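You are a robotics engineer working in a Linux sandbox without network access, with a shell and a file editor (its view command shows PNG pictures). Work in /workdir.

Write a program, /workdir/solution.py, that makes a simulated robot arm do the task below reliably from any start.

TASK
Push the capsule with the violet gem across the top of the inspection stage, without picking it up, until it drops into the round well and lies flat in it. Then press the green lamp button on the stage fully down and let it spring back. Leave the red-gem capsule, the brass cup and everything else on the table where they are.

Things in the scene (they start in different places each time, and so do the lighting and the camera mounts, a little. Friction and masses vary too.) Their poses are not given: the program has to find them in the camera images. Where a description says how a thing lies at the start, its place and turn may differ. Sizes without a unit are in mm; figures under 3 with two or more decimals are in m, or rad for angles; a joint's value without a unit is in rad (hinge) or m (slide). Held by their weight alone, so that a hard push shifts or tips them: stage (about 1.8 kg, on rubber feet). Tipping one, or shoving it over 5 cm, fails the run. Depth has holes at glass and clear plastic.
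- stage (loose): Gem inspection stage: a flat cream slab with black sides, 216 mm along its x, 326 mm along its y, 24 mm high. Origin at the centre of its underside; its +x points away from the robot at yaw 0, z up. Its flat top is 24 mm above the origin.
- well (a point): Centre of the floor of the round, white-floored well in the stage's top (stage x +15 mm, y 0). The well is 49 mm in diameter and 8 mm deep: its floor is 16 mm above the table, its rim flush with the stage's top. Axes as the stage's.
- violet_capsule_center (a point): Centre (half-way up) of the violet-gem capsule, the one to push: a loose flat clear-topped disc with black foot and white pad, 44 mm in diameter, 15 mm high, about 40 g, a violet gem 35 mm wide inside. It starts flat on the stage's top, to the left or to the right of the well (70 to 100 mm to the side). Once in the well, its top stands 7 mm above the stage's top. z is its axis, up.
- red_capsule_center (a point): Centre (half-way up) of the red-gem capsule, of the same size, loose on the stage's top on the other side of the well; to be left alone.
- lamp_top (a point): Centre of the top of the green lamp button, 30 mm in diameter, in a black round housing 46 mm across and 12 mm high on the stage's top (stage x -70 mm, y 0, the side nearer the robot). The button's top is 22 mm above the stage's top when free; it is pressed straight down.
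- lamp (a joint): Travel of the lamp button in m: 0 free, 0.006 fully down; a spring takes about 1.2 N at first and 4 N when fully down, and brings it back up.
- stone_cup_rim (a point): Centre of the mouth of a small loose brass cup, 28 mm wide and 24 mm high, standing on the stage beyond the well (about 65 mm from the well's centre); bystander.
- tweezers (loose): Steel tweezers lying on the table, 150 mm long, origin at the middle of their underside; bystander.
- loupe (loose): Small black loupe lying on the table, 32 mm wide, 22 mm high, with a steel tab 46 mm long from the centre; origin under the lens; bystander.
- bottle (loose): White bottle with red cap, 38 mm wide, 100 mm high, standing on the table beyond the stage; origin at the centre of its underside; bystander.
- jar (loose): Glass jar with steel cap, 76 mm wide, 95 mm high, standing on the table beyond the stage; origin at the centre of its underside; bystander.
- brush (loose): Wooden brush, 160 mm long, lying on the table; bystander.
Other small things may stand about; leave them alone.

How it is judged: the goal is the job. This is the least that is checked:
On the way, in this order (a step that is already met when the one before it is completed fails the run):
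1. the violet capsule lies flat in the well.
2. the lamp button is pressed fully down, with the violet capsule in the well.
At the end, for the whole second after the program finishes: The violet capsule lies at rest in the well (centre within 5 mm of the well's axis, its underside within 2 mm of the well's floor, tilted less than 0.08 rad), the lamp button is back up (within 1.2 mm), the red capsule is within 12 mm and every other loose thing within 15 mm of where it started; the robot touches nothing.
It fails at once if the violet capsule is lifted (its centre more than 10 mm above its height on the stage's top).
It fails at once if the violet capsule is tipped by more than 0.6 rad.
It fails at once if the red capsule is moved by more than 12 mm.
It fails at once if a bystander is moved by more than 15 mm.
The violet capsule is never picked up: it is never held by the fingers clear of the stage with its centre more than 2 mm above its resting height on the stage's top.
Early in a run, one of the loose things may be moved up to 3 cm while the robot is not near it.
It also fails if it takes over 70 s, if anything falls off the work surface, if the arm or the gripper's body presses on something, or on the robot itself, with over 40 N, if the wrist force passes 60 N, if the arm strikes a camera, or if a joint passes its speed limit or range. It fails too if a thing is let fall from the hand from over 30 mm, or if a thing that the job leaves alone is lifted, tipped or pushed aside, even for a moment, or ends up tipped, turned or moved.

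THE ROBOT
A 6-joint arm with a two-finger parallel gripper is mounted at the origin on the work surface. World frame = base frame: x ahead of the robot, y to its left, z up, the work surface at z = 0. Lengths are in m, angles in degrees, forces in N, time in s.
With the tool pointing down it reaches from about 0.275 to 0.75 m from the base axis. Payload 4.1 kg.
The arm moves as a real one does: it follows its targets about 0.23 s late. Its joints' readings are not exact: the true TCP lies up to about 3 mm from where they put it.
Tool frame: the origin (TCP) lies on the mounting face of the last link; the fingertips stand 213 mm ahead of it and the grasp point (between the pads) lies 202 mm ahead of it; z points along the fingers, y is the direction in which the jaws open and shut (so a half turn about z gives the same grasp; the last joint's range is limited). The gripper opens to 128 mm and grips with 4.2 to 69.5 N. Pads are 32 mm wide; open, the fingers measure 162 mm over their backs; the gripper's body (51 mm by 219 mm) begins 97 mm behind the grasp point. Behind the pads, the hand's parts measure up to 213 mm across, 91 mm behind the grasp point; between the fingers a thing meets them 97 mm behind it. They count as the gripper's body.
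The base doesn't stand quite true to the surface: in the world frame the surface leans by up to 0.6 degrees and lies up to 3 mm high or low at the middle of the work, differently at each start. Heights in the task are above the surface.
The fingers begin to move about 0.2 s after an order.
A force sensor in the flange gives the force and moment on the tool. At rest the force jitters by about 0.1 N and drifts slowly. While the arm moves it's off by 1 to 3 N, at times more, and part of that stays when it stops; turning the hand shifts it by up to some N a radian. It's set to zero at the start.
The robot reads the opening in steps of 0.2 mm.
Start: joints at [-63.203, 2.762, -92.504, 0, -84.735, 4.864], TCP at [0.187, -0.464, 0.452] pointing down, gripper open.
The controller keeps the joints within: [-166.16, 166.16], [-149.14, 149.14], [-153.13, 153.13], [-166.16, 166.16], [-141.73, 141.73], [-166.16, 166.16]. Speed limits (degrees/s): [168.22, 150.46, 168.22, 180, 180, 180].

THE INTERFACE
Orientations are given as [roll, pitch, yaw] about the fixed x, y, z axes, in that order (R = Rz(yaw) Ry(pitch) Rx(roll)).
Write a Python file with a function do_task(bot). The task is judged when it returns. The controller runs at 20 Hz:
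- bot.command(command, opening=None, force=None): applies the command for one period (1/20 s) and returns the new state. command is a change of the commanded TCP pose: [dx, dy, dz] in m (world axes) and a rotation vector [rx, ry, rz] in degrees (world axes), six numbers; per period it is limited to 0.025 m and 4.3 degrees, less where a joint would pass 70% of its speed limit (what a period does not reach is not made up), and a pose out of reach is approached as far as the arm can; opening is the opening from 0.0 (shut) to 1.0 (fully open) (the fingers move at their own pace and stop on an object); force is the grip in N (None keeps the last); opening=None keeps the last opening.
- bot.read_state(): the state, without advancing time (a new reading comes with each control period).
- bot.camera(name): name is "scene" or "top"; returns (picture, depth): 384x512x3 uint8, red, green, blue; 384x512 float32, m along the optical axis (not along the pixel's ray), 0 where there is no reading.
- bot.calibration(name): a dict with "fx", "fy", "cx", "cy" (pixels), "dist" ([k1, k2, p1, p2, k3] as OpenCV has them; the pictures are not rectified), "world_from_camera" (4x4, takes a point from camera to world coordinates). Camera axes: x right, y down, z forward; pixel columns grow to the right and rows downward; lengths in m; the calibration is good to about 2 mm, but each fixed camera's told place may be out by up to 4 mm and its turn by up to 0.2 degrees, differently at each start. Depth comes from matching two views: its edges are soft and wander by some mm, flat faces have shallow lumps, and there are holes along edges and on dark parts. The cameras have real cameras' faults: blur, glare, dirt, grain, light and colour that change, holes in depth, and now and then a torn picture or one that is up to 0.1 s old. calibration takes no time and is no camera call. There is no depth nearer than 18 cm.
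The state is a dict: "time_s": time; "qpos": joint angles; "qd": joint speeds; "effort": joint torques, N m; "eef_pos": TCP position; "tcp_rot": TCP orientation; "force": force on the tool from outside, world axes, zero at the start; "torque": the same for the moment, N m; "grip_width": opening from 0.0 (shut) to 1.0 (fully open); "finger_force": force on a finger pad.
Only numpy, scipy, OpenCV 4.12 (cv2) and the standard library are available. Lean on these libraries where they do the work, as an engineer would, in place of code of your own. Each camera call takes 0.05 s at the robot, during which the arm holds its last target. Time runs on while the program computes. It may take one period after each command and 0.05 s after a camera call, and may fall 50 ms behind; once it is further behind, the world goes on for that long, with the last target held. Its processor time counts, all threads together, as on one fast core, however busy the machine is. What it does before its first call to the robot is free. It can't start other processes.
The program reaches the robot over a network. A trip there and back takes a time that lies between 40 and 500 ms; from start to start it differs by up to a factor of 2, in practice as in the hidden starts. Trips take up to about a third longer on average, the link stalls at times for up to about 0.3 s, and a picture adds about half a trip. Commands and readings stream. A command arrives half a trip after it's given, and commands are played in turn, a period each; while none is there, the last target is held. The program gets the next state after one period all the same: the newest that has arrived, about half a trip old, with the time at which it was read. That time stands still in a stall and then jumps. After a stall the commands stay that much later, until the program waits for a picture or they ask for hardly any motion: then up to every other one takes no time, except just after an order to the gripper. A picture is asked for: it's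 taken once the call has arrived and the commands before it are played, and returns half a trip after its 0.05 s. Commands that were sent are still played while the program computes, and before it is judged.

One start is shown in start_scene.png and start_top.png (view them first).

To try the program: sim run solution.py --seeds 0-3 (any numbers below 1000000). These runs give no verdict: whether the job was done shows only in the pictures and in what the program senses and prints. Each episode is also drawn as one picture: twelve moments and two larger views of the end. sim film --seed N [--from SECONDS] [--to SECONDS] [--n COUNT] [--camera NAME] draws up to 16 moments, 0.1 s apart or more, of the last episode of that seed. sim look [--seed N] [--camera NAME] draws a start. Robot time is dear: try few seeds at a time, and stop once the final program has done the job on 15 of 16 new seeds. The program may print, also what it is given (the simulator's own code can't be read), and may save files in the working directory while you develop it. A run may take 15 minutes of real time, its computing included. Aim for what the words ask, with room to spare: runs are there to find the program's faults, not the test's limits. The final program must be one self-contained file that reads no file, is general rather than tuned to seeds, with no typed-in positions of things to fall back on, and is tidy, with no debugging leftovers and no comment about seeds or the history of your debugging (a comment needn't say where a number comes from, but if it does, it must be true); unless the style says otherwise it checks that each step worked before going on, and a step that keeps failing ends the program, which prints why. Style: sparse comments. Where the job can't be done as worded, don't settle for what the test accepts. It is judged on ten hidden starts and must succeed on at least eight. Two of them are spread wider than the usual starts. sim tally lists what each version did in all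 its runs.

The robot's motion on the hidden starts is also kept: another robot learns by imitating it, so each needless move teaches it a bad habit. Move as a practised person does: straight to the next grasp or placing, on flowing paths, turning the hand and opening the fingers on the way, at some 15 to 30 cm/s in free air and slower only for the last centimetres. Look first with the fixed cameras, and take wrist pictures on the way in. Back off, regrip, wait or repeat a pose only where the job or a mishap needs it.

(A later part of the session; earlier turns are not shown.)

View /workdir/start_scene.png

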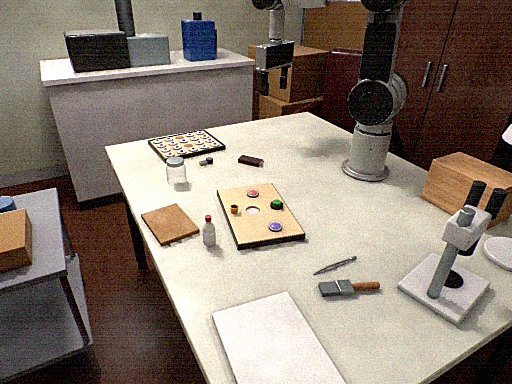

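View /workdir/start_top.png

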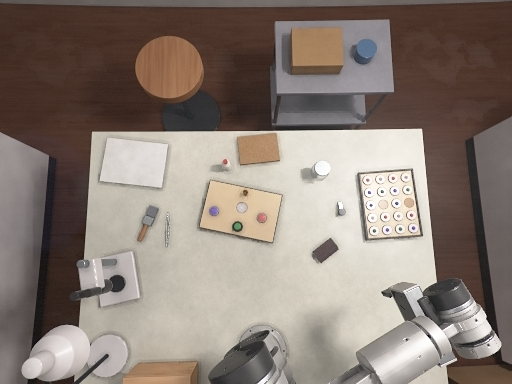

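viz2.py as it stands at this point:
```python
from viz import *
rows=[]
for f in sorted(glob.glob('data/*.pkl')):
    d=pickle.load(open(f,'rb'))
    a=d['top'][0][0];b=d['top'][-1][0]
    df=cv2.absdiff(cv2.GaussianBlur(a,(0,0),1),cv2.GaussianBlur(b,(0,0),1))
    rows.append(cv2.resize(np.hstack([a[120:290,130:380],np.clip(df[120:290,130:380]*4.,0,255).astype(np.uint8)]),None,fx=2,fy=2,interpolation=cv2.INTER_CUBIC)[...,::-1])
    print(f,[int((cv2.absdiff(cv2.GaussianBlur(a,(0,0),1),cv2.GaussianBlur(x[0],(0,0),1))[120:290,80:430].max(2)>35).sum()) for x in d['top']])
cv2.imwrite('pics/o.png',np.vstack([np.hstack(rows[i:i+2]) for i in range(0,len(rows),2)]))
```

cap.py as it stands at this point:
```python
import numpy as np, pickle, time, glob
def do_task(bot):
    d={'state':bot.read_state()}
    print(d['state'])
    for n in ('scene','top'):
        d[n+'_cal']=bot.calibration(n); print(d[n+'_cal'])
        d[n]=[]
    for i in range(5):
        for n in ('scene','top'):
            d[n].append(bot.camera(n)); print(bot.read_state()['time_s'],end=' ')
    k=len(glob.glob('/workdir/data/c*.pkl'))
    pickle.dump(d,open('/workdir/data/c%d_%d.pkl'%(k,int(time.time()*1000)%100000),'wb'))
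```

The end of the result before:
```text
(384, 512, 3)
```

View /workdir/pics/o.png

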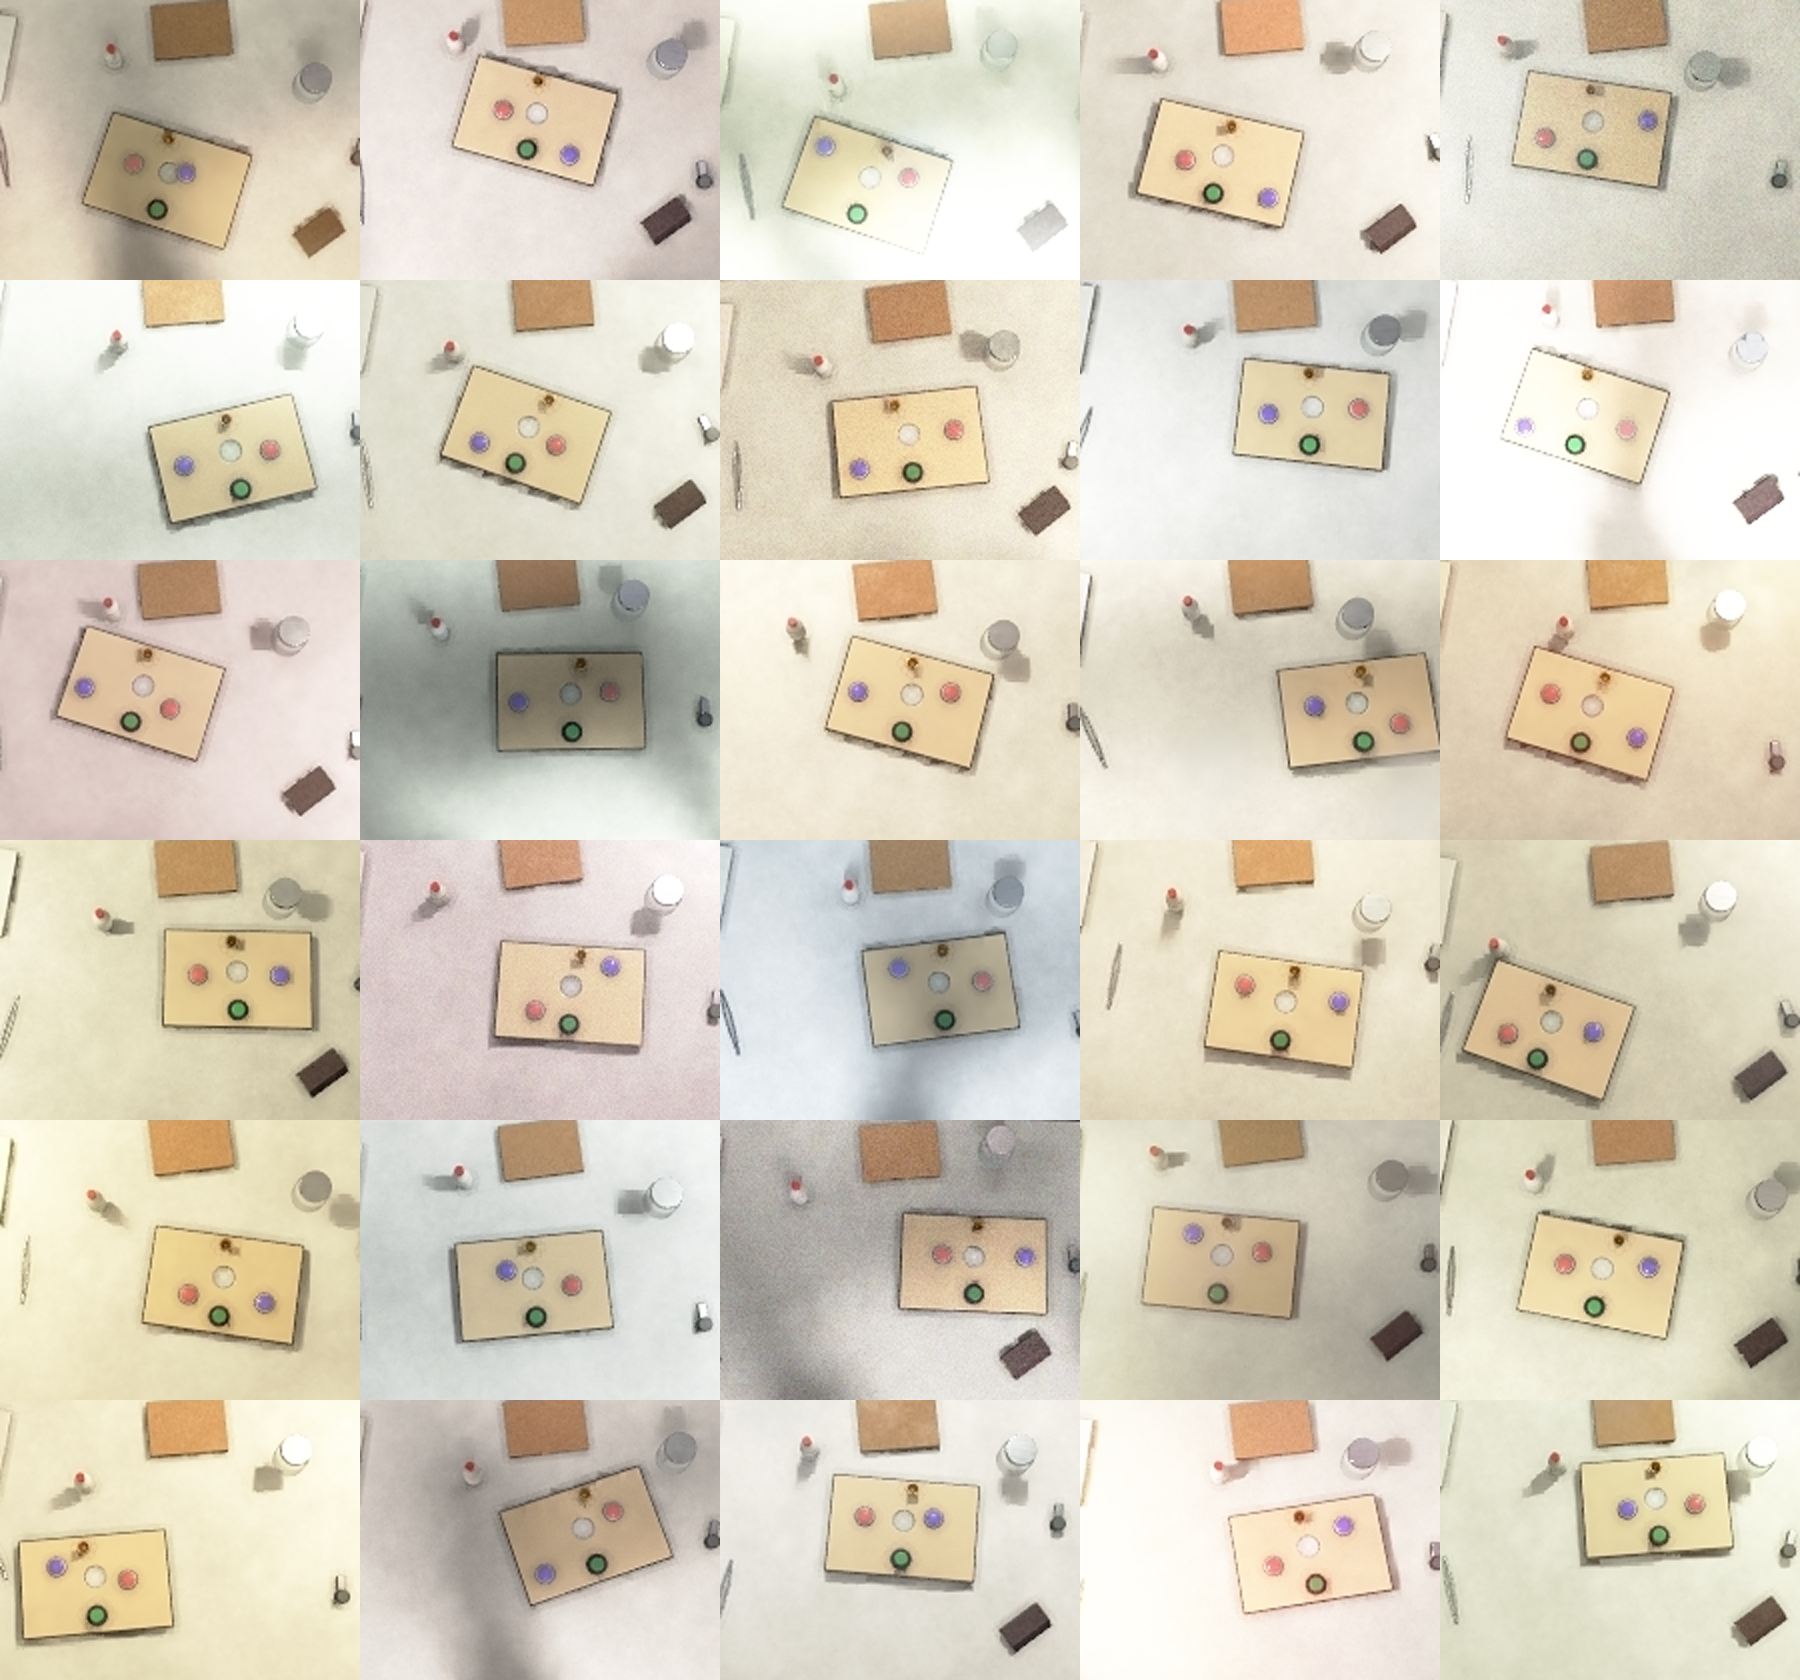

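```bash
cd /workdir; cat > percep.py <<'E'
"""Push the violet capsule into the stage's well, then press the lamp button."""
from dataclasses import dataclass, replace

import cv2
import numpy as np
from scipy import ndimage, optimize
from scipy.spatial.transform import Rotation

STAGE_Z = 0.024
STAGE_HALF = np.array([0.108, 0.163])
WELL_ON_STAGE = np.array([0.015, 0.0])
LAMP_ON_STAGE = np.array([-0.070, 0.0])
WELL_R, WELL_DEPTH = 0.0245, 0.008
CAPSULE_R, GEM_R, GEM_Z = 0.022, 0.0175, STAGE_Z + 0.009
BUTTON_R, HOUSING_R, BUTTON_H, BUTTON_TRAVEL = 0.015, 0.023, 0.022, 0.006
CUP_R = 0.014


class Failure(Exception):
    """A step did not work; the message says why."""


def turn(angle):
    c, s = np.cos(angle), np.sin(angle)
    return np.array([[c, -s], [s, c]])


def unit(v):
    return v / max(np.linalg.norm(v), 1e-9)


def dist(a, b):
    return np.linalg.norm(a - b, axis=-1)


# ---------------------------------------------------------------- vision

def violet(rgb):
    return rgb[..., 2] - rgb[..., 1]


def red(rgb):
    return rgb[..., 0] - 2 * rgb[..., 1] + rgb[..., 2]


def green(rgb):
    return rgb[..., 1] - (rgb[..., 0] + rgb[..., 2]) / 2


def white(rgb):
    return np.minimum(rgb[..., 2] / (rgb[..., 0] + 20), 1.0) * 255


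def dark(rgb):
    return -rgb[..., 2]


class View:
    """One picture, sampled on level planes of the world."""

    def __init__(self, bot, name):
        cal = bot.calibration(name)
        rgb, self.depth = bot.camera(name)
        self.rgb = rgb.astype(np.float32)
        self.cal = cal
        pose = np.asarray(cal["world_from_camera"])
        self.axes, self.eye = pose[:3, :3], pose[:3, 3]

    def project(self, xy, z):
        p = (np.concatenate([xy, np.broadcast_to(z, xy.shape[:-1])[..., None]], -1) - self.eye) @ self.axes
        x, y = p[..., 0] / p[..., 2], p[..., 1] / p[..., 2]
        k1, k2, p1, p2, k3 = self.cal["dist"]
        r2 = x * x + y * y
        radial = 1 + r2 * (k1 + r2 * (k2 + r2 * k3))
        u = self.cal["fx"] * (x * radial + 2 * p1 * x * y + p2 * (r2 + 2 * x * x)) + self.cal["cx"]
        v = self.cal["fy"] * (y * radial + 2 * p2 * x * y + p1 * (r2 + 2 * y * y)) + self.cal["cy"]
        return u.astype(np.float32), v.astype(np.float32), p[..., 2]

    def patch(self, centre, half, z, step):
        """World positions and colours of a square grid at height z."""
        ticks = np.arange(-round(half / step), round(half / step) + 1) * step
        xy = centre + np.stack(np.meshgrid(ticks, ticks, indexing="ij"), -1)
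        u, v, _ = self.project(xy, z)
        return xy, cv2.remap(self.rgb, u, v, cv2.INTER_CUBIC, borderMode=cv2.BORDER_REPLICATE)

    def heights(self, xy, z):
        u, v, along = self.project(xy, z)
        depth = ndimage.map_coordinates(self.depth, [v, u], order=0)
        return np.where(depth > 0, self.eye[2] + (z - self.eye[2]) * depth / along, np.nan)

    def discs(self, colour, radius, centre, reach, z, step):
        """How much more of the colour a disc holds than the ring round it, at each grid point."""
        outer = radius + 0.008
        xy, rgb = self.patch(centre, reach + outer, z, step)
        n = round(outer / step)
        r = np.hypot(*np.mgrid[-n:n + 1, -n:n + 1]) * step
        inside = np.clip((radius - r) / step + 0.5, 0, 1)
        ring = np.clip((outer - r) / step + 0.5, 0, 1) - inside
        score = cv2.filter2D(colour(rgb), -1, inside / inside.sum() - ring / ring.sum())
        return xy[n:-n, n:-n], score[n:-n, n:-n]

    def spot(self, colour, radius, centre, reach, z, allowed=None):
        """Centre and contrast of the best coloured disc within reach of a point."""
        xy, score = self.discs(colour, radius, centre, reach, z, 0.002)
        if allowed is not None:
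            score = np.where(allowed(xy), score, -np.inf)
        rough = xy.reshape(-1, 2)[score.argmax()]
        xy, score = self.discs(colour, radius, rough, 0.006, z, 0.001)
        best = score.max()
        weight = np.maximum(score - best + 0.15 * abs(best), 0) + 1e-9
        return np.average(xy.reshape(-1, 2), 0, weight.ravel()), best


def outline(count):
    """Points along the stage's edges and their outward normals, in the stage's frame."""
    t = np.linspace(-0.92, 0.92, count)
    normals = np.array([[1, 0], [-1, 0], [0, 1], [0, -1]], float)
    points = (normals[:, None] + t[:, None] * np.abs(normals[:, None, ::-1])) * STAGE_HALF
    return points.reshape(-1, 2), np.repeat(normals, count, 0)


def find_stage(top):
    """Centre and yaw of the stage, from its green button and its black edge."""
    xy, score = top.discs(green, BUTTON_R, np.array([0.5, 0.0]), 0.42, STAGE_Z + BUTTON_H, 0.004)
    peaks = np.flatnonzero(score == ndimage.maximum_filter(score, 9))
    buttons = xy.reshape(-1, 2)[peaks[np.argsort(-score.ravel()[peaks])[:6]]]

    grey = top.rgb.mean(2)
    ridge = cv2.GaussianBlur(grey, (0, 0), 1.5) - cv2.GaussianBlur(grey, (0, 0), 0.6)
    ridge = np.tanh(ridge / 15)
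    broad = cv2.GaussianBlur(np.maximum(ridge, 0), (0, 0), 0.8)
    points, normals = outline(40)

    def edge_score(image, centre, yaw, grow=0.0):
        out = normals @ turn(yaw).T
        edge = centre + points @ turn(yaw).T + grow * out
        side_in_view = ((top.eye[:2] - edge) * out).sum(1) > 0
        u, v, _ = top.project(edge, np.where(side_in_view, STAGE_Z / 2, STAGE_Z))
        return ndimage.map_coordinates(image, [v, u], order=1).mean()

    poses = [(b - turn(yaw) @ LAMP_ON_STAGE, yaw) for b in buttons for yaw in np.radians(np.arange(-70, 71, 2))]
    centre, yaw = max(poses, key=lambda pose: edge_score(broad, *pose))
    x = np.array([*centre, yaw, 0.0])
    for image in (broad, ridge):
        fit = optimize.minimize(
            lambda x: -edge_score(image, x[:2], x[2], x[3]), x, method="Nelder-Mead",
            options=dict(initial_simplex=np.vstack([x, x + np.diag([0.002, 0.002, 0.015, 0.001])]), xatol=1e-4, fatol=1e-3))
        x = fit.x
    return x[:2], x[2], x[3], -fit.fun
E
cat > ev.py <<'E'
from percep import *
import pickle,glob,time
np.set_printoptions(precision=1,suppress=True,linewidth=220,sign=' ',floatmode='fixed')
class B:
    def __init__(s,d,i):s.d=d;s.i=i
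    def calibration(s,n):return s.d[n+'_cal']
    def camera(s,n):return s.d[n][s.i]
if __name__=='__main__':
  for f in sorted(glob.glob('data/*.pkl')):
    d=pickle.load(open(f,'rb'));A=[]
    for i in range(len(d['top'])):
        t0=time.process_time()
        top=View(B(d,i),'top');sc=View(B(d,i),'scene')
        c,yaw,g,q=find_stage(top);Rm=turn(yaw)
        w=c+Rm@WELL_ON_STAGE;l=c+Rm@LAMP_ON_STAGE
        l2,ql=top.spot(green,BUTTON_R,l,.01,.046)
        l3,_=top.spot(dark,HOUSING_R,l,.01,.032)
        w2,qw=top.spot(white,WELL_R,w,.01,.021)
        on=lambda xy:(np.abs((xy-c)@Rm)<STAGE_HALF-.01).all(-1)
        v,qv=top.spot(violet,GEM_R,c,.19,GEM_Z,on)
        r,qr=top.spot(red,GEM_R,c,.19,GEM_Z,lambda xy:on(xy)&(dist(xy,v)>.04))
        vs,qvs=sc.spot(violet,GEM_R,v,.045,GEM_Z)
        ws,qws=sc.spot(white,WELL_R-.003,w,.03,.020)
        ls,qls=sc.spot(green,BUTTON_R,l,.045,.044)
        A.append(np.r_[w*1e3,np.degrees(yaw),g*1e3,q*100,(l2-l)*1e3,(l3-l)*1e3,(w2-w)*1e3,(v-w)*1e3,(vs-v)*1e3,(ws-w)*1e3,(ls-l)*1e3,ql,qw,qv,qr,qvs,qws,qls,(time.process_time()-t0)*1e3])
    A=np.array(A);print(f[5:10],A.mean(0));print('   sd',A.std(0)[:19])
E
python3 ev.py
```

```text
c0_17 [561.4  10.7   3.0  -0.3  80.1   0.1   1.0   0.2   0.3  -1.7  -1.2  42.3 -68.9   1.9   4.9   5.0   9.6   7.9  13.7  26.9  24.8  55.9  49.2  87.5  47.3  51.8  81.6]
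   sd [ 0.0  0.0  0.0  0.0  0.1  0.1  0.1  0.0  0.0  0.1  0.1  0.0  0.0  0.1  0.1  0.0  0.0  0.0  0.1]
c1_17 [625.2 -67.7 -16.4  -0.7  82.8  -0.1   1.3   0.1   0.2  -2.0  -0.8 -28.0 -64.2  -2.5  12.7  -1.2  15.5   1.7  19.4  22.8  24.8  53.5  47.0  74.6  45.8  35.4  78.0]
   sd [ 0.0  0.0  0.0  0.0  0.4  0.3  0.2  0.0  0.1  0.5  0.4  0.1  0.1  0.1  0.1  0.0  0.0  0.1  0.1]
c2_17 [ 536.4  -42.5  -19.5    0.5   82.7   -0.7    1.0   -0.2    0.3   -0.1   -0.8  -15.8 -111.1  -12.3   -8.5  -12.0   -5.3  -11.0   -3.4   25.3   26.7   60.0   22.1   76.7   55.6   43.3   75.8]
   sd [ 0.0  0.0  0.0  0.0  0.1  0.0  0.0  0.0  0.0  0.0  0.0  0.0  0.0  0.2  0.4  0.2  0.2  0.6  0.8]
c3_17 [613.4  35.3  18.0  -1.0  81.6  -0.9   0.9   0.1   0.3  -2.0  -1.0  40.9 -80.5   6.2  -0.6   7.7   1.9   8.2   1.9  27.4  19.6  60.5  48.4  86.0  61.2  47.7  76.1]
   sd [ 0.0  0.0  0.0  0.0  0.4  0.0  0.0  0.0  0.0  0.1  0.1  0.0  0.0  0.1  0.0  0.0  0.0  0.0  0.1]
d4102 [524.1 -86.6  -4.8  -0.7  76.2  -0.0   0.3   0.2  -0.1  -1.1   3.6  16.2  97.1   1.5  -4.2   3.1  -0.8   4.1   2.2  22.5  20.2  48.0  44.8  56.5  62.9  32.1  76.6]
   sd [ 0.0  0.0  0.0  0.0  0.6  0.3  0.3  0.1  0.1  1.3  2.2  0.2  0.2  0.3  0.2  0.1  0.1  0.3  0.4]
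d4103 [523.4  44.1 -16.9  -0.7  74.9  -0.3  -0.0   0.4  -0.0   0.7 -15.5  -0.8 -37.6  -2.5  -6.9  -1.5  -4.3  -1.1  -2.7  19.4  16.2  41.8  30.1  69.1  64.7  30.5  74.5]
   sd [ 0.0  0.0  0.0  0.0  0.8  0.1  0.1  0.0  0.0  0.1  0.1  0.0  0.1  0.2  0.3  0.0  0.1  0.2  0.3]
d4103 [497.7 118.6  -8.9  -0.9  70.8  -0.3   0.8   0.0   0.3  -0.4  -0.8   4.5 121.8  -2.0  -4.4   1.8  -0.7   2.9   0.2  29.8  12.6  42.1  48.1  99.4  52.7  51.8  78.3]
   sd [ 0.0  0.0  0.0  0.0  0.8  0.0  0.1  0.0  0.0  0.1  0.1  0.1  0.1  0.1  0.2  0.1  0.2  0.5  0.5]
d4103 [ 566.9  173.3  -11.0   -0.1   80.2   -0.3    0.1   -0.1    0.6   -4.9   -0.6  -33.6 -107.2   -4.3   -1.5   -2.7    1.1   -1.3    3.2   27.7   21.0   55.2   50.3   83.2   48.8   47.8   78.3]
   sd [ 0.0  0.0  0.0  0.0  0.1  0.0  0.0  0.0  0.0  0.0  0.1  0.0  0.0  0.0  0.0  0.0  0.0  0.0  0.0]
d4112 [540.4 178.0  11.4  -0.9  75.3  -0.4  -0.6   0.1   0.0  -2.2  -4.9 -12.4 120.0   1.4   0.5   5.3   1.8   3.7   3.1  20.1  19.8  39.6  33.9  67.6  63.2  25.5  76.9]
   sd [ 0.0  0.0  0.0  0.0  1.1  0.1  0.1  0.0  0.0  0.2  0.2  0.1  0.1  0.1  0.1  0.1  0.0  0.0  0.1]
d4113 [552.1 125.7 -11.1  -0.7  65.6   0.5   1.7   0.1   0.9  -0.3  -1.6  -7.2 108.9  -7.8   4.3  -4.2   7.7  -3.2   9.4  33.8   6.0  32.4  35.5 106.6  53.0  56.3  76.4]
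   sd [ 0.0  0.0  0.0  0.0  0.9  0.5  0.4  0.1  0.1  1.0  0.6  0.3  0.3  0.4  0.3  0.1  0.0  0.1  0.1]
```

```bash
cd /workdir; cat > solution.py <<'E'
"""Push the violet capsule into the stage's well, then press the lamp button.

The shut fingers push with the flat back of one finger, at a height that catches
the capsule on the stage but passes over it once it has dropped into the well.
"""
from dataclasses import dataclass, replace

import cv2
import numpy as np
from scipy import ndimage, optimize

STAGE_Z = 0.024
STAGE_HALF = np.array([0.108, 0.163])
WELL_ON_STAGE = np.array([0.015, 0.0])
LAMP_ON_STAGE = np.array([-0.070, 0.0])
WELL_R, WELL_DEPTH = 0.0245, 0.008
CAPSULE_R, GEM_R, GEM_Z = 0.022, 0.0175, STAGE_Z + 0.011
BUTTON_R, BUTTON_H, BUTTON_TRAVEL = 0.015, 0.022, 0.006
HOUSING_R, CUP_R, CUP_FROM_WELL = 0.023, 0.014, 0.065

PERIOD = 0.05
TOOL_LENGTH = 0.213
REACH = 0.745
TIP_HALF = np.array([0.016, 0.017])
# Half sizes, bottom and top of the fingers, body and wrist, measured from the fingertips.
HAND_BOXES = ((TIP_HALF, 0.0, 0.11), (np.array([0.026, 0.11]), 0.10, 0.22), (np.array([0.06, 0.06]), 0.22, 0.45))

FREE_SPEED, NEAR_SPEED, PUSH_SPEED, DROP_SPEED, CREEP_SPEED = 0.28, 0.16, 0.07, 0.025, 0.005
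ACCEL, TURN_SPEED = 0.5, np.radians(60)
CREEP_LEAD = 0.004
HOVER_H, PUSH_H, HEIGHT_DOUBT = 0.10, 0.010, 0.006
START_GAP, OVERSHOOT = 0.012, 0.009
TOUCH_FORCE, JAM_FORCE, PRESS_FORCE = 3.5, 6.0, 7.0
TRIES = 3


class Failure(Exception):
    """A step did not work; the message says why."""


def turn(angle):
    c, s = np.cos(angle), np.sin(angle)
    return np.array([[c, -s], [s, c]])


def unit(v):
    return v / max(np.linalg.norm(v), 1e-9)


def dist(a, b):
    return np.linalg.norm(a - b, axis=-1)


def at(xy, z):
    return np.array([xy[0], xy[1], z])


# Vision

def violet(rgb):
    return rgb[..., 2] - rgb[..., 1]


def red(rgb):
    return rgb[..., 0] - 2 * rgb[..., 1] + rgb[..., 2]


def green(rgb):
    return rgb[..., 1] - (rgb[..., 0] + rgb[..., 2]) / 2


def white(rgb):
    return 255 * np.minimum(rgb[..., 2] / (rgb[..., 0] + 20), 1.0)


def dark(rgb):
    return -rgb[..., 2]


class View:
    """One picture, sampled on level planes of the world."""

    def __init__(self, bot, name):
        self.cal = bot.calibration(name)
        self.rgb = bot.camera(name)[0].astype(np.float32)
        pose = np.asarray(self.cal["world_from_camera"])
        self.axes, self.eye = pose[:3, :3], pose[:3, 3]

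    def project(self, xy, z):
        p = (np.concatenate([xy, np.broadcast_to(z, xy.shape[:-1])[..., None]], -1) - self.eye) @ self.axes
        c = self.cal
        matrix = np.array([[c["fx"], 0, c["cx"]], [0, c["fy"], c["cy"]], [0, 0, 1]])
        uv = cv2.projectPoints(p.reshape(-1, 3), np.zeros(3), np.zeros(3), matrix, np.asarray(c["dist"], float))[0]
        uv = uv.reshape(xy.shape).astype(np.float32)
        return uv[..., 0], uv[..., 1]

    def patch(self, centre, half, z, step):
        """World positions and colours of a square grid at height z."""
        n = round(half / step)
        xy = centre + np.moveaxis(np.mgrid[-n:n + 1, -n:n + 1], 0, -1) * step
        return xy, cv2.remap(self.rgb, *self.project(xy, z), cv2.INTER_CUBIC, borderMode=cv2.BORDER_REPLICATE)

    def discs(self, colour, radius, centre, reach, z, step):
        """How much more of the colour a disc holds than the ring round it, at each grid point."""
        outer = radius + 0.008
        xy, rgb = self.patch(centre, reach + outer, z, step)
        n = round(outer / step)
        r = np.hypot(*np.mgrid[-n:n + 1, -n:n + 1]) * step
        inside = np.clip((radius - r) / step + 0.5, 0, 1)
        ring = np.clip((outer - r) / step + 0.5, 0, 1) - inside
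        score = cv2.filter2D(colour(rgb), -1, inside / inside.sum() - ring / ring.sum())
        return xy[n:-n, n:-n], score[n:-n, n:-n]

    def spot(self, colour, radius, centre, reach, z, allowed=None):
        """Centre and contrast of the best coloured disc within reach of a point."""
        xy, score = self.discs(colour, radius, centre, reach, z, 0.003)
        if allowed is not None:
            score = np.where(allowed(xy), score, -np.inf)
        xy, score = self.discs(colour, radius, xy.reshape(-1, 2)[score.argmax()], 0.007, z, 0.001)
        best = score.max()
        weight = np.maximum(score - best + 0.15 * abs(best), 0) + 1e-9
        return np.average(xy.reshape(-1, 2), 0, weight.ravel()), best


def find_stage(top):
    """Centre, yaw and quality of fit of the stage, from its green button and its black edge."""
    xy, score = top.discs(green, BUTTON_R, np.array([REACH * 2 / 3, 0.0]), 0.42, STAGE_Z + BUTTON_H, 0.005)
    peaks = np.flatnonzero(score == ndimage.maximum_filter(score, 9))
    buttons = xy.reshape(-1, 2)[peaks[np.argsort(-score.ravel()[peaks])[:5]]]

    grey = top.rgb.mean(2)
    ridge = np.tanh((cv2.GaussianBlur(grey, (0, 0), 1.5) - cv2.GaussianBlur(grey, (0, 0), 0.6)) / 15)
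    broad = cv2.GaussianBlur(np.maximum(ridge, 0), (0, 0), 0.8)
    sides = np.array([[1.0, 0], [-1, 0], [0, 1], [0, -1]])
    along = np.linspace(-0.92, 0.92, 40)
    points = ((sides[:, None] + along[:, None] * np.abs(sides[:, None, ::-1])) * STAGE_HALF).reshape(-1, 2)
    normals = np.repeat(sides, len(along), 0)

    def edge_score(pose, image):
        out = normals @ turn(pose[2]).T
        edge = pose[:2] + points @ turn(pose[2]).T + pose[3] * out
        side_in_view = ((top.eye[:2] - edge) * out).sum(1) > 0
        u, v = top.project(edge, np.where(side_in_view, STAGE_Z / 2, STAGE_Z))
        return ndimage.map_coordinates(image, [v, u], order=1).mean()

    poses = [np.array([*(button - turn(yaw) @ LAMP_ON_STAGE), yaw, 0.0])
             for button in buttons for yaw in np.radians(np.arange(-70, 71, 2))]
    pose = max(poses, key=lambda pose: edge_score(pose, broad))
    for image in (broad, ridge):
        simplex = np.vstack([pose, pose + np.diag([0.002, 0.002, 0.015, 0.001])])
        pose = optimize.minimize(lambda pose: -edge_score(pose, image), pose, method="Nelder-Mead",
                                 options=dict(initial_simplex=simplex, xatol=1e-4, fatol=1e-3)).x
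    return pose[:2], pose[2], edge_score(pose, ridge)


@dataclass
class Layout:
    centre: np.ndarray
    yaw: float
    capsule: np.ndarray = None
    others: tuple = ()

    def place(self, local):
        return self.centre + turn(self.yaw) @ local

    @property
    def well(self):
        return self.place(WELL_ON_STAGE)

    @property
    def lamp(self):
        return self.place(LAMP_ON_STAGE)

    @property
    def obstacles(self):
        """Centre and radius of the things on the stage that must not be touched."""
        return [(self.place(local), r) for local, r in self.others] + [(self.lamp, HOUSING_R)]

    def local(self, xy):
        return (xy - self.centre) @ turn(self.yaw)

    def inset(self, xy):
        return (STAGE_HALF - np.abs(self.local(xy))).min(-1)


def survey(bot):
    """Measure the stage and what is on it with the top camera."""
    for _ in range(2 * TRIES):
        top = View(bot, "top")
        centre, yaw, fit = find_stage(top)
        stage = Layout(centre, yaw)
        housing, _ = top.spot(dark, HOUSING_R, stage.lamp, 0.01, STAGE_Z + 0.008)
        gem, contrast = top.spot(violet, GEM_R, centre, 0.19, GEM_Z, lambda xy: stage.inset(xy) > 0.008)
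        if fit < 0.35 or dist(housing, stage.lamp) > 0.0025 or contrast < 12:
            continue
        stage.centre = centre + (housing - stage.lamp) / 2

        def vacant(xy):
            return (stage.inset(xy) > 0.008) & (dist(xy, gem) > 0.033) & (dist(xy, housing) > 0.035)

        other, _ = top.spot(red, GEM_R, centre, 0.19, GEM_Z, vacant)
        cup, _ = top.spot(dark, CUP_R - 0.002, stage.place(WELL_ON_STAGE + [CUP_FROM_WELL, 0]), 0.05,
                          STAGE_Z + 0.015, vacant)
        return replace(stage, capsule=gem, others=((stage.local(other), CAPSULE_R), (stage.local(cup), CUP_R)))
    raise Failure("the top camera does not show the stage and the violet capsule clearly")


class Watch:
    """Follows changes with the scene camera, which sees under the hand, against its own first picture."""

    def __init__(self, bot, layout):
        self.bot = bot
        self.bias = dict(gem=0.0, button=0.0, well=0.0)
        for _ in range(TRIES):
            view = View(bot, "scene")
            gem, self.gem_contrast = self.gem(view, layout.capsule)
            button, self.button_contrast = self.button(view, layout.lamp)
            if min(self.gem_contrast, self.button_contrast) > 12:
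                break
        else:
            raise Failure("the scene camera does not show the violet capsule and the lamp button")
        self.eye = view.eye
        self.bias = dict(gem=gem - layout.capsule, button=button - layout.lamp,
                         well=self.well(view, layout.well) - layout.well)

    def gem(self, view, near, sunk=0.0):
        xy, contrast = view.spot(violet, GEM_R, near + self.bias["gem"], 0.06, GEM_Z - sunk)
        return xy - self.bias["gem"], contrast

    def button(self, view, near):
        xy, contrast = view.spot(green, BUTTON_R, near + self.bias["button"], 0.06, STAGE_Z + BUTTON_H - 0.002)
        return xy - self.bias["button"], contrast

    def well(self, view, near):
        xy, _ = view.spot(white, WELL_R - 0.003, near + self.bias["well"], 0.02, STAGE_Z - WELL_DEPTH / 2)
        return xy - self.bias["well"]

    def refresh(self, layout):
        """The layout as it is now; a change counts once two pictures agree on it."""
        for _ in range(3 * TRIES):
            view = View(self.bot, "scene")
            gem, gem_contrast = self.gem(view, layout.capsule)
            lamp, button_contrast = self.button(view, layout.lamp)
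            if gem_contrast < 0.5 * self.gem_contrast or button_contrast < 0.4 * self.button_contrast:
                continue
            gem_moved, stage_moved = dist(gem, layout.capsule) > 0.002, dist(lamp, layout.lamp) > 0.003
            if not (gem_moved or stage_moved):
                return layout
            layout = replace(layout, capsule=gem)
            if stage_moved:
                well = self.well(view, layout.well + lamp - layout.lamp)
                yaw = np.arctan2(*(well - lamp)[::-1])
                layout = replace(layout, centre=well - turn(yaw) @ WELL_ON_STAGE, yaw=yaw)
        raise Failure("the violet capsule and the stage cannot be seen at rest")

    def seated(self, view, layout):
        gem, contrast = self.gem(view, layout.well, WELL_DEPTH)
        print("seat", (gem - layout.well) * 1e3, contrast, self.gem_contrast)
        return contrast > 0.4 * self.gem_contrast and dist(gem, layout.well) < 0.005

    def button_up(self, view, layout):
        button, _ = self.button(view, layout.lamp)
        sight = self.eye - at(layout.lamp, STAGE_Z + BUTTON_H)
        sunk = (button - layout.lamp) @ sight[:2] * sight[2] / (sight[:2] @ sight[:2])
        print("sunk", sunk * 1e3)
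        return sunk < BUTTON_TRAVEL / 2

    def confirm(self, test, layout):
        return any(test(View(self.bot, "scene"), layout) for _ in range(2))


# Motion

class Arm:
    """Moves the shut fingertips, pointing down; tip and yaw are the commanded ones."""

    def __init__(self, bot):
        self.bot = bot
        self.state = bot.read_state()
        self.tip = self.measured
        self.yaw = np.radians(self.state["tcp_rot"][2])
        self.forces = [np.array(self.state["force"])]

    @property
    def measured(self):
        return np.array(self.state["eef_pos"]) - [0, 0, TOOL_LENGTH]

    def step(self, tip, yaw):
        self.state = self.bot.command([*(tip - self.tip), 0.0, 0.0, np.degrees(yaw - self.yaw)], 0.0, 20.0)
        self.tip, self.yaw = tip, yaw
        self.forces.append(np.array(self.state["force"]))

    def recent_force(self, newest, oldest):
        return np.median(self.forces[-oldest:][:oldest - newest], 0)

    def move(self, legs, yaw=None, end_speed=0.0, stop=None):
        """Flow through (point, speed, corner radius) legs. False if stop() cut the move short."""
        corners = [self.tip] + [leg[0] for leg in legs]
        path, limit = [self.tip], [legs[0][1]]
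        for i, (point, speed, radius) in enumerate(legs):
            onward = corners[min(i + 2, len(legs))]
            radius = min(radius, dist(point, path[-1]), 0.7 * dist(point, onward))
            enter, leave = point + radius * unit(path[-1] - point), point + radius * unit(onward - point)
            line = np.linspace(path[-1], enter, int(dist(enter, path[-1]) / 0.001) + 3)[1:]
            t = np.linspace(0, 1, int(radius / 0.001) + 2)[1:, None]
            bend = (1 - t) ** 2 * enter + 2 * t * (1 - t) * point + t ** 2 * leave
            path += [*line, *bend]
            limit += [speed] * len(line) + [min(speed, np.sqrt(ACCEL * radius)) if radius else speed] * len(bend)
        path = np.array(path)
        s = np.r_[0, np.cumsum(dist(path[1:], path[:-1]) + 1e-9)]
        limit = np.array([0.0, *limit[1:-1], end_speed]) ** 2
        gain = 2 * ACCEL * s
        speed = np.sqrt(np.maximum(np.minimum(np.minimum.accumulate(limit - gain) + gain,
                                              np.minimum.accumulate((limit + gain)[::-1])[::-1] - gain), 1e-12))
        times = np.r_[0, np.cumsum(2 * np.diff(s) / (speed[1:] + speed[:-1]))]
        start_yaw, swing = self.yaw, 0.0 if yaw is None else yaw - self.yaw
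        count = int(np.ceil(max(times[-1], 1.5 * abs(swing) / TURN_SPEED, PERIOD) / PERIOD))
        for u in np.arange(1, count + 1) / count:
            tip = np.array([np.interp(u * times[-1], times, axis) for axis in path.T])
            self.step(tip, start_yaw + swing * u * u * (3 - 2 * u))
            if stop is not None and stop():
                return False
        return True

    def feel_down(self, depth, force, rest=None):
        """Creep down until the upward force rises by this much; the height there, or None."""
        start = self.tip[2]
        for _ in range(int(2 * depth / CREEP_SPEED / PERIOD)):
            # Staying close to the last reading bounds the force, however late that reading is.
            z = max(self.tip[2] - CREEP_SPEED * PERIOD, min(start, self.measured[2]) - CREEP_LEAD)
            self.step(at(self.tip, min(z, self.tip[2])), self.yaw)
            base = self.recent_force(3, 12)[2] if rest is None else rest
            if self.forces[-1][2] - base > force and self.measured[2] < start + 0.003:
                return self.measured[2]
            if self.tip[2] < start - depth:
                break
        return None


# Planning

def tip_gap(tip, yaw, centre, radius):
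    """Clearance between the fingertips' footprint and a disc."""
    return np.linalg.norm(np.maximum(np.abs((centre - tip) @ turn(yaw)) - TIP_HALF, 0), axis=-1) - radius


@dataclass
class Stroke:
    start: np.ndarray
    end: np.ndarray
    yaw: float
    to_well: bool

    @classmethod
    def between(cls, capsule, goal, to_well):
        ahead = unit(goal - capsule)
        behind = CAPSULE_R + TIP_HALF[1]
        yaw = np.arctan2(ahead[1], ahead[0]) % np.pi - np.pi / 2
        return cls(capsule - ahead * (behind + START_GAP), goal - ahead * (behind - OVERSHOOT * to_well), yaw, to_well)


def plan_stroke(layout):
    """Straight to the well if that is clear, otherwise the first stroke of the shortest clear detour."""
    def clear(capsule, goal):
        stroke = Stroke.between(capsule, goal, False)
        track, tips = np.linspace(capsule, goal, 30)[1:], np.linspace(stroke.start, stroke.end, 30)
        return all(dist(track, centre).min() > CAPSULE_R + radius + 0.002
                   and tip_gap(tips, stroke.yaw, centre, radius).min() > 0.005 for centre, radius in layout.obstacles)

    if clear(layout.capsule, layout.well):
        return Stroke.between(layout.capsule, layout.well, True)
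    stops = [layout.well + turn(angle) @ [r, 0] for r in (0.045, 0.06, 0.08) for angle in np.radians(range(0, 360, 15))]
    for stop in sorted(stops, key=lambda p: dist(p, layout.capsule) + dist(p, layout.well)):
        roomy = all(dist(stop, centre) > CAPSULE_R + radius + 0.015 for centre, radius in layout.obstacles)
        if (roomy and dist(stop, layout.capsule) > 0.02 and layout.inset(stop) > 0.035
                and clear(layout.capsule, stop) and clear(stop, layout.well)):
            return Stroke.between(layout.capsule, stop, False)
    raise Failure("there is no clear way to push the capsule to the well")


def touch_point(layout, stroke):
    """The free spot on the stage's top nearest to the start of the stroke."""
    spots = stroke.start + np.mgrid[-40:41, -40:41].reshape(2, -1).T * 0.002
    corners = (np.array([[1, 1], [1, -1], [-1, 1], [-1, -1]]) * TIP_HALF) @ turn(stroke.yaw).T
    free = layout.inset(spots[:, None] + corners).max(1) > 0.012
    for centre, radius in layout.obstacles + [(layout.capsule, CAPSULE_R), (layout.well, 0.0)]:
        free &= tip_gap(spots, stroke.yaw, centre, radius) > START_GAP - 0.001
    if not free.any():
        raise Failure("there is no free spot to feel the stage's height")
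    return spots[free][dist(spots[free], stroke.start).argmin()]


def hover_point(layout, xy, yaw, eye):
    """The lowest point over xy from which the hand hides neither capsule, well nor button."""
    xy = xy * min(1.0, REACH / np.linalg.norm(xy))
    marks = np.array([at(layout.capsule, STAGE_Z), at(layout.well, STAGE_Z), at(layout.lamp, STAGE_Z + BUTTON_H)])
    rays = (marks + np.linspace(0, 0.6, 120)[:, None, None] * (eye - marks)).reshape(-1, 3)
    offset = np.abs((rays[:, :2] - xy) @ turn(yaw))
    for z in STAGE_Z + HOVER_H + np.arange(12) * 0.01:
        if not any(((offset < half + 0.03).all(1) & (rays[:, 2] > z + low) & (rays[:, 2] < z + high)).any()
                   for half, low, high in HAND_BOXES):
            break
    return at(xy, z)


# The job

class Job:
    def __init__(self, bot):
        self.bot = bot
        self.arm = Arm(bot)
        self.layout = survey(bot)
        self.watch = Watch(bot, self.layout)
        self.top_z = None

    def rise(self):
        """The leg that lifts the fingers clear of everything on the table."""
        return at(self.arm.tip, max(self.arm.tip[2], STAGE_Z + HOVER_H)), NEAR_SPEED, 0.05

    def approach(self):
        """Fly in above the capsule, look once more and return the stroke to make."""
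        stroke = plan_stroke(self.layout)
        hover = hover_point(self.layout, touch_point(self.layout, stroke), stroke.yaw, self.watch.eye)
        self.arm.move([self.rise(), (hover, FREE_SPEED, 0)], stroke.yaw)
        self.layout = self.watch.refresh(self.layout)
        return plan_stroke(self.layout)

    def feel_stage(self, stroke):
        """Touch the stage for its height; returns the legs from there to the start of the stroke."""
        arm, spot = self.arm, touch_point(self.layout, stroke)
        arm.move([(at(spot, STAGE_Z + 0.06), NEAR_SPEED, 0.03), (at(spot, STAGE_Z + 0.016), NEAR_SPEED, 0),
                  (at(spot, STAGE_Z + HEIGHT_DOUBT), 0.04, 0)], stroke.yaw, CREEP_SPEED)
        self.top_z = arm.feel_down(3 * HEIGHT_DOUBT, TOUCH_FORCE)
        if self.top_z is None or abs(self.top_z - STAGE_Z) > 0.009:
            raise Failure("the stage's top was not felt where it should be")
        arm.tip[:2] = arm.measured[:2]
        z = self.top_z + PUSH_H
        if tip_gap(np.linspace(spot, stroke.start, 20), stroke.yaw, self.layout.capsule, CAPSULE_R).min() > 0.008:
            return [(at(spot, z), PUSH_SPEED, 0.005), (at(stroke.start, z), PUSH_SPEED, 0.005)]
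        return [(at(spot, z + 0.02), NEAR_SPEED, 0.012), (at(stroke.start, z + 0.02), NEAR_SPEED, 0.012),
                (at(stroke.start, z), PUSH_SPEED, 0.005)]

    def push(self, stroke):
        arm = self.arm
        legs = self.feel_stage(stroke)
        z, ahead = self.top_z + PUSH_H, unit(stroke.end - stroke.start)
        slow_from = stroke.end - ahead * min(0.028, 0.5 * dist(stroke.end, stroke.start))
        legs += [(at(slow_from, z), PUSH_SPEED, 0), (at(stroke.end, z), DROP_SPEED, 0)]
        began = len(arm.forces)

        def jammed():
            return len(arm.forces) > began + 24 and (arm.recent_force(6, 12) - arm.forces[-1])[:2] @ ahead > JAM_FORCE

        if not arm.move(legs, stop=jammed):
            print("The capsule resisted; the push was cut short.")
        return ahead

    def seat_capsule(self):
        """Push until the capsule lies in the well; ends with the fingers above the button."""
        arm = self.arm
        for _ in range(TRIES + 1):
            stroke = self.approach()
            ahead = self.push(stroke)
            away = at(arm.tip[:2] - 0.004 * ahead, self.top_z + 0.045)
            if not stroke.to_well:
                arm.move([(away, NEAR_SPEED, 0)])
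                self.layout.capsule = stroke.end + ahead * (CAPSULE_R + TIP_HALF[1])
                continue
            arm.move([(away, NEAR_SPEED, 0.018), (at(self.layout.lamp, away[2]), NEAR_SPEED, 0.012),
                      (at(self.layout.lamp, self.top_z + BUTTON_H + 0.01), NEAR_SPEED, 0)])
            if self.watch.confirm(self.watch.seated, self.layout):
                return
            print("The capsule is not in the well; looking again from above.")
            self.stand_aside()
            self.layout = survey(self.bot)
        raise Failure("the capsule would not settle in the well")

    def stand_aside(self):
        """Swing the arm out of the top camera's view of the stage."""
        centre = self.layout.centre
        aside = turn(-np.sign(centre[1] + 0.05) * 0.8) @ unit(centre) * 0.42
        self.arm.move([self.rise(), (at(aside, 0.2), FREE_SPEED, 0)])

    def press_button(self):
        arm, lamp = self.arm, self.layout.lamp
        bottom = self.top_z + BUTTON_H - BUTTON_TRAVEL
        for _ in range(TRIES):
            began = len(arm.forces)
            arm.move([(at(lamp, bottom + BUTTON_TRAVEL + 0.002), NEAR_SPEED, 0), (at(lamp, bottom + 0.002), 0.02, 0)],
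                     end_speed=CREEP_SPEED)
            z = arm.feel_down(0.009, PRESS_FORCE, rest=np.median(arm.forces[began:began + 8], 0)[2])
            arm.move([(at(lamp, bottom + BUTTON_TRAVEL + 0.002), 0.04, 0), (at(lamp, bottom + 0.06), NEAR_SPEED, 0)])
            if z is not None and abs(z - bottom) < 0.003:
                return
            print("The button's end stop was not felt where it should be.")
        raise Failure("the lamp button could not be pressed fully down")

    def run(self):
        try:
            self.seat_capsule()
            self.press_button()
        except Failure:
            self.arm.move([self.rise()])
            raise
        if not self.watch.confirm(lambda view, layout: self.watch.button_up(view, layout)
                                  and self.watch.seated(view, layout), self.layout):
            raise Failure("the button is not back up with the capsule in the well")


def do_task(bot):
    try:
        Job(bot).run()
        print("Done: the capsule lies in the well and the button was pressed and is back up.")
    except Failure as why:
        print("Stopped:", why)
E
cat > mk.py <<'E'
# builds dev.py = solution + recording wrapper (+ optional patch code from argv)
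import sys
src=open('solution.py').read().replace('def do_task(bot):','def _do_task(bot):')
open('dev.py','w').write(src+'\n'+(open(sys.argv[1]).read() if len(sys.argv)>1 else '')+'''
import pickle
np.set_printoptions(precision=1,suppress=True,linewidth=200)
class Rec:
    def __init__(s,b): s.b=b;s.log=[];s.ims=[];s.p=b.read_state()['eef_pos'].copy()
    def read_state(s): return s.b.read_state()
    def calibration(s,n): return s.b.calibration(n)
    def camera(s,n):
        r=s.b.camera(n);s.ims.append((n,len(s.log),r[0]));return r
    def command(s,c,*a):
        st=s.b.command(c,*a);s.p=s.p+c[:3];s.log.append(np.r_[st['time_s'],s.p,st['eef_pos'],st['force'],st['tcp_rot'][2]]);return st
J=[]
_i=Job.__init__
def _init(s,b): J.append(s);_i(s,b);l=s.layout;J.append(replace(l));print('well',l.well*1e3,'yaw %.0f'%np.degrees(l.yaw),'caps',l.local(l.capsule)*1e3,'others',[o[0]*1e3 for o in l.others])
Job.__init__=_init
_f=Arm.feel_down
def _fd(s,*a,**k):
    z=_f(s,*a,**k);print('felt',None if z is None else round(z*1e3,1),'cmd %.1f t %.1f'%(s.tip[2]*1e3,s.state['time_s']));return z
Arm.feel_down=_fd
_r=Watch.refresh
def _rf(s,l):
    n=_r(s,l)
    if n is not l: print('MOVED caps',(n.capsule-l.capsule)*1e3,'well',(n.well-l.well)*1e3)
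    return n
Watch.refresh=_rf
def do_task(bot):
    r=Rec(bot);_do_task(r)
    cal={n:bot.calibration(n) for n in('top','scene')}
    k='%d'%(abs(cal['top']['world_from_camera'][:3,3].sum())*1e7%100000);print('log',k,'pics',len(r.ims))
    j=J[0]
    pickle.dump(dict(log=np.array(r.log),ims=r.ims,cal=cal,well=j.layout.well,lamp=j.layout.lamp,caps=J[1].capsule,bias=j.watch.bias,top_z=j.top_z),open('/workdir/logs/%s%s.pkl'%(globals().get('TAG',''),k),'wb'))
''')
E
mkdir -p logs; python3 - <<'E'
import sys,time,glob,pickle,numpy as np
import solution as S
from ev import B
for f in sorted(glob.glob('data/*.pkl')):
    d=pickle.load(open(f,'rb'));t=time.process_time()
    l=S.survey(B(d,0));w=S.Watch(B(d,0),l);t1=time.process_time();n=w.refresh(l);w.bot=B(d,3);n=w.refresh(l)
    s=S.plan_stroke(l);p=S.touch_point(l,s)
    print(l.local(l.capsule)*1e3,[o[0]*1e3 for o in l.others],n is l,s.to_well,(p-s.start)*1e3,S.hover_point(l,p,s.yaw,w.eye)*1e3,'%.2f %.2f'%(t1-t,time.process_time()-t1))
E
```

```text
[ 53.3 -70.8] [array([-36.8,  83.8]), array([ 83.3,  14.0])] True True [ 0.0  0.0] [ 629.9 -101.6  124.0] 0.10 0.01
[  5.8 -69.5] [array([  8.9,  93.2]), array([82.4, -2.3])] True True [ 0.0  0.0] [ 576.1 -178.3  124.0] 0.10 0.01
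[  37.0 -110.0] [array([ 25.2,  97.4]), array([ 78.5,  12.1])] True True [ 0.0  0.0] [ 513.1 -203.8  124.0] 0.10 0.01
[ 28.5 -89.1] [array([-16.9,  82.5]), array([82.0, -9.1])] True True [ 0.0  0.0] [676.7 -90.7 124.0] 0.10 0.01
[ 22.7  98.1] [array([ 15.3, -96.2]), array([ 84.1,  15.8])] True True [ 0.0  0.0] [ 548.4   60.8  174.0] 0.11 0.01
[ 24.7 -36.3] [array([  9.4,  80.6]), array([ 82.7,  23.7])] True True [ 0.0  0.0] [520.5 -44.4 124.0] 0.11 0.01
[   0.6  120.5] [array([-40.6, -69.8]), array([ 83.1,  22.2])] True True [-10.0   0.0] [ 494.0  290.9  174.0] 0.10 0.01
[   2.4 -112.1] [array([-17.6,  97.1]), array([ 81.3,   1.8])] True True [ 0.0  0.0] [ 517.9   17.3  124.0] 0.10 0.01
[  26.4  119.7] [array([-36.1, -86.2]), array([ 78.7,  16.0])] True True [ 6.0  0.0] [ 528.6  348.4  124.0] 0.09 0.01
[-13.3 104.8] [array([ 40.0, -78.3]), array([ 81.9,   6.0])] True True [ 0.0  0.0] [ 540.9  285.3  174.0] 0.10 0.01
```

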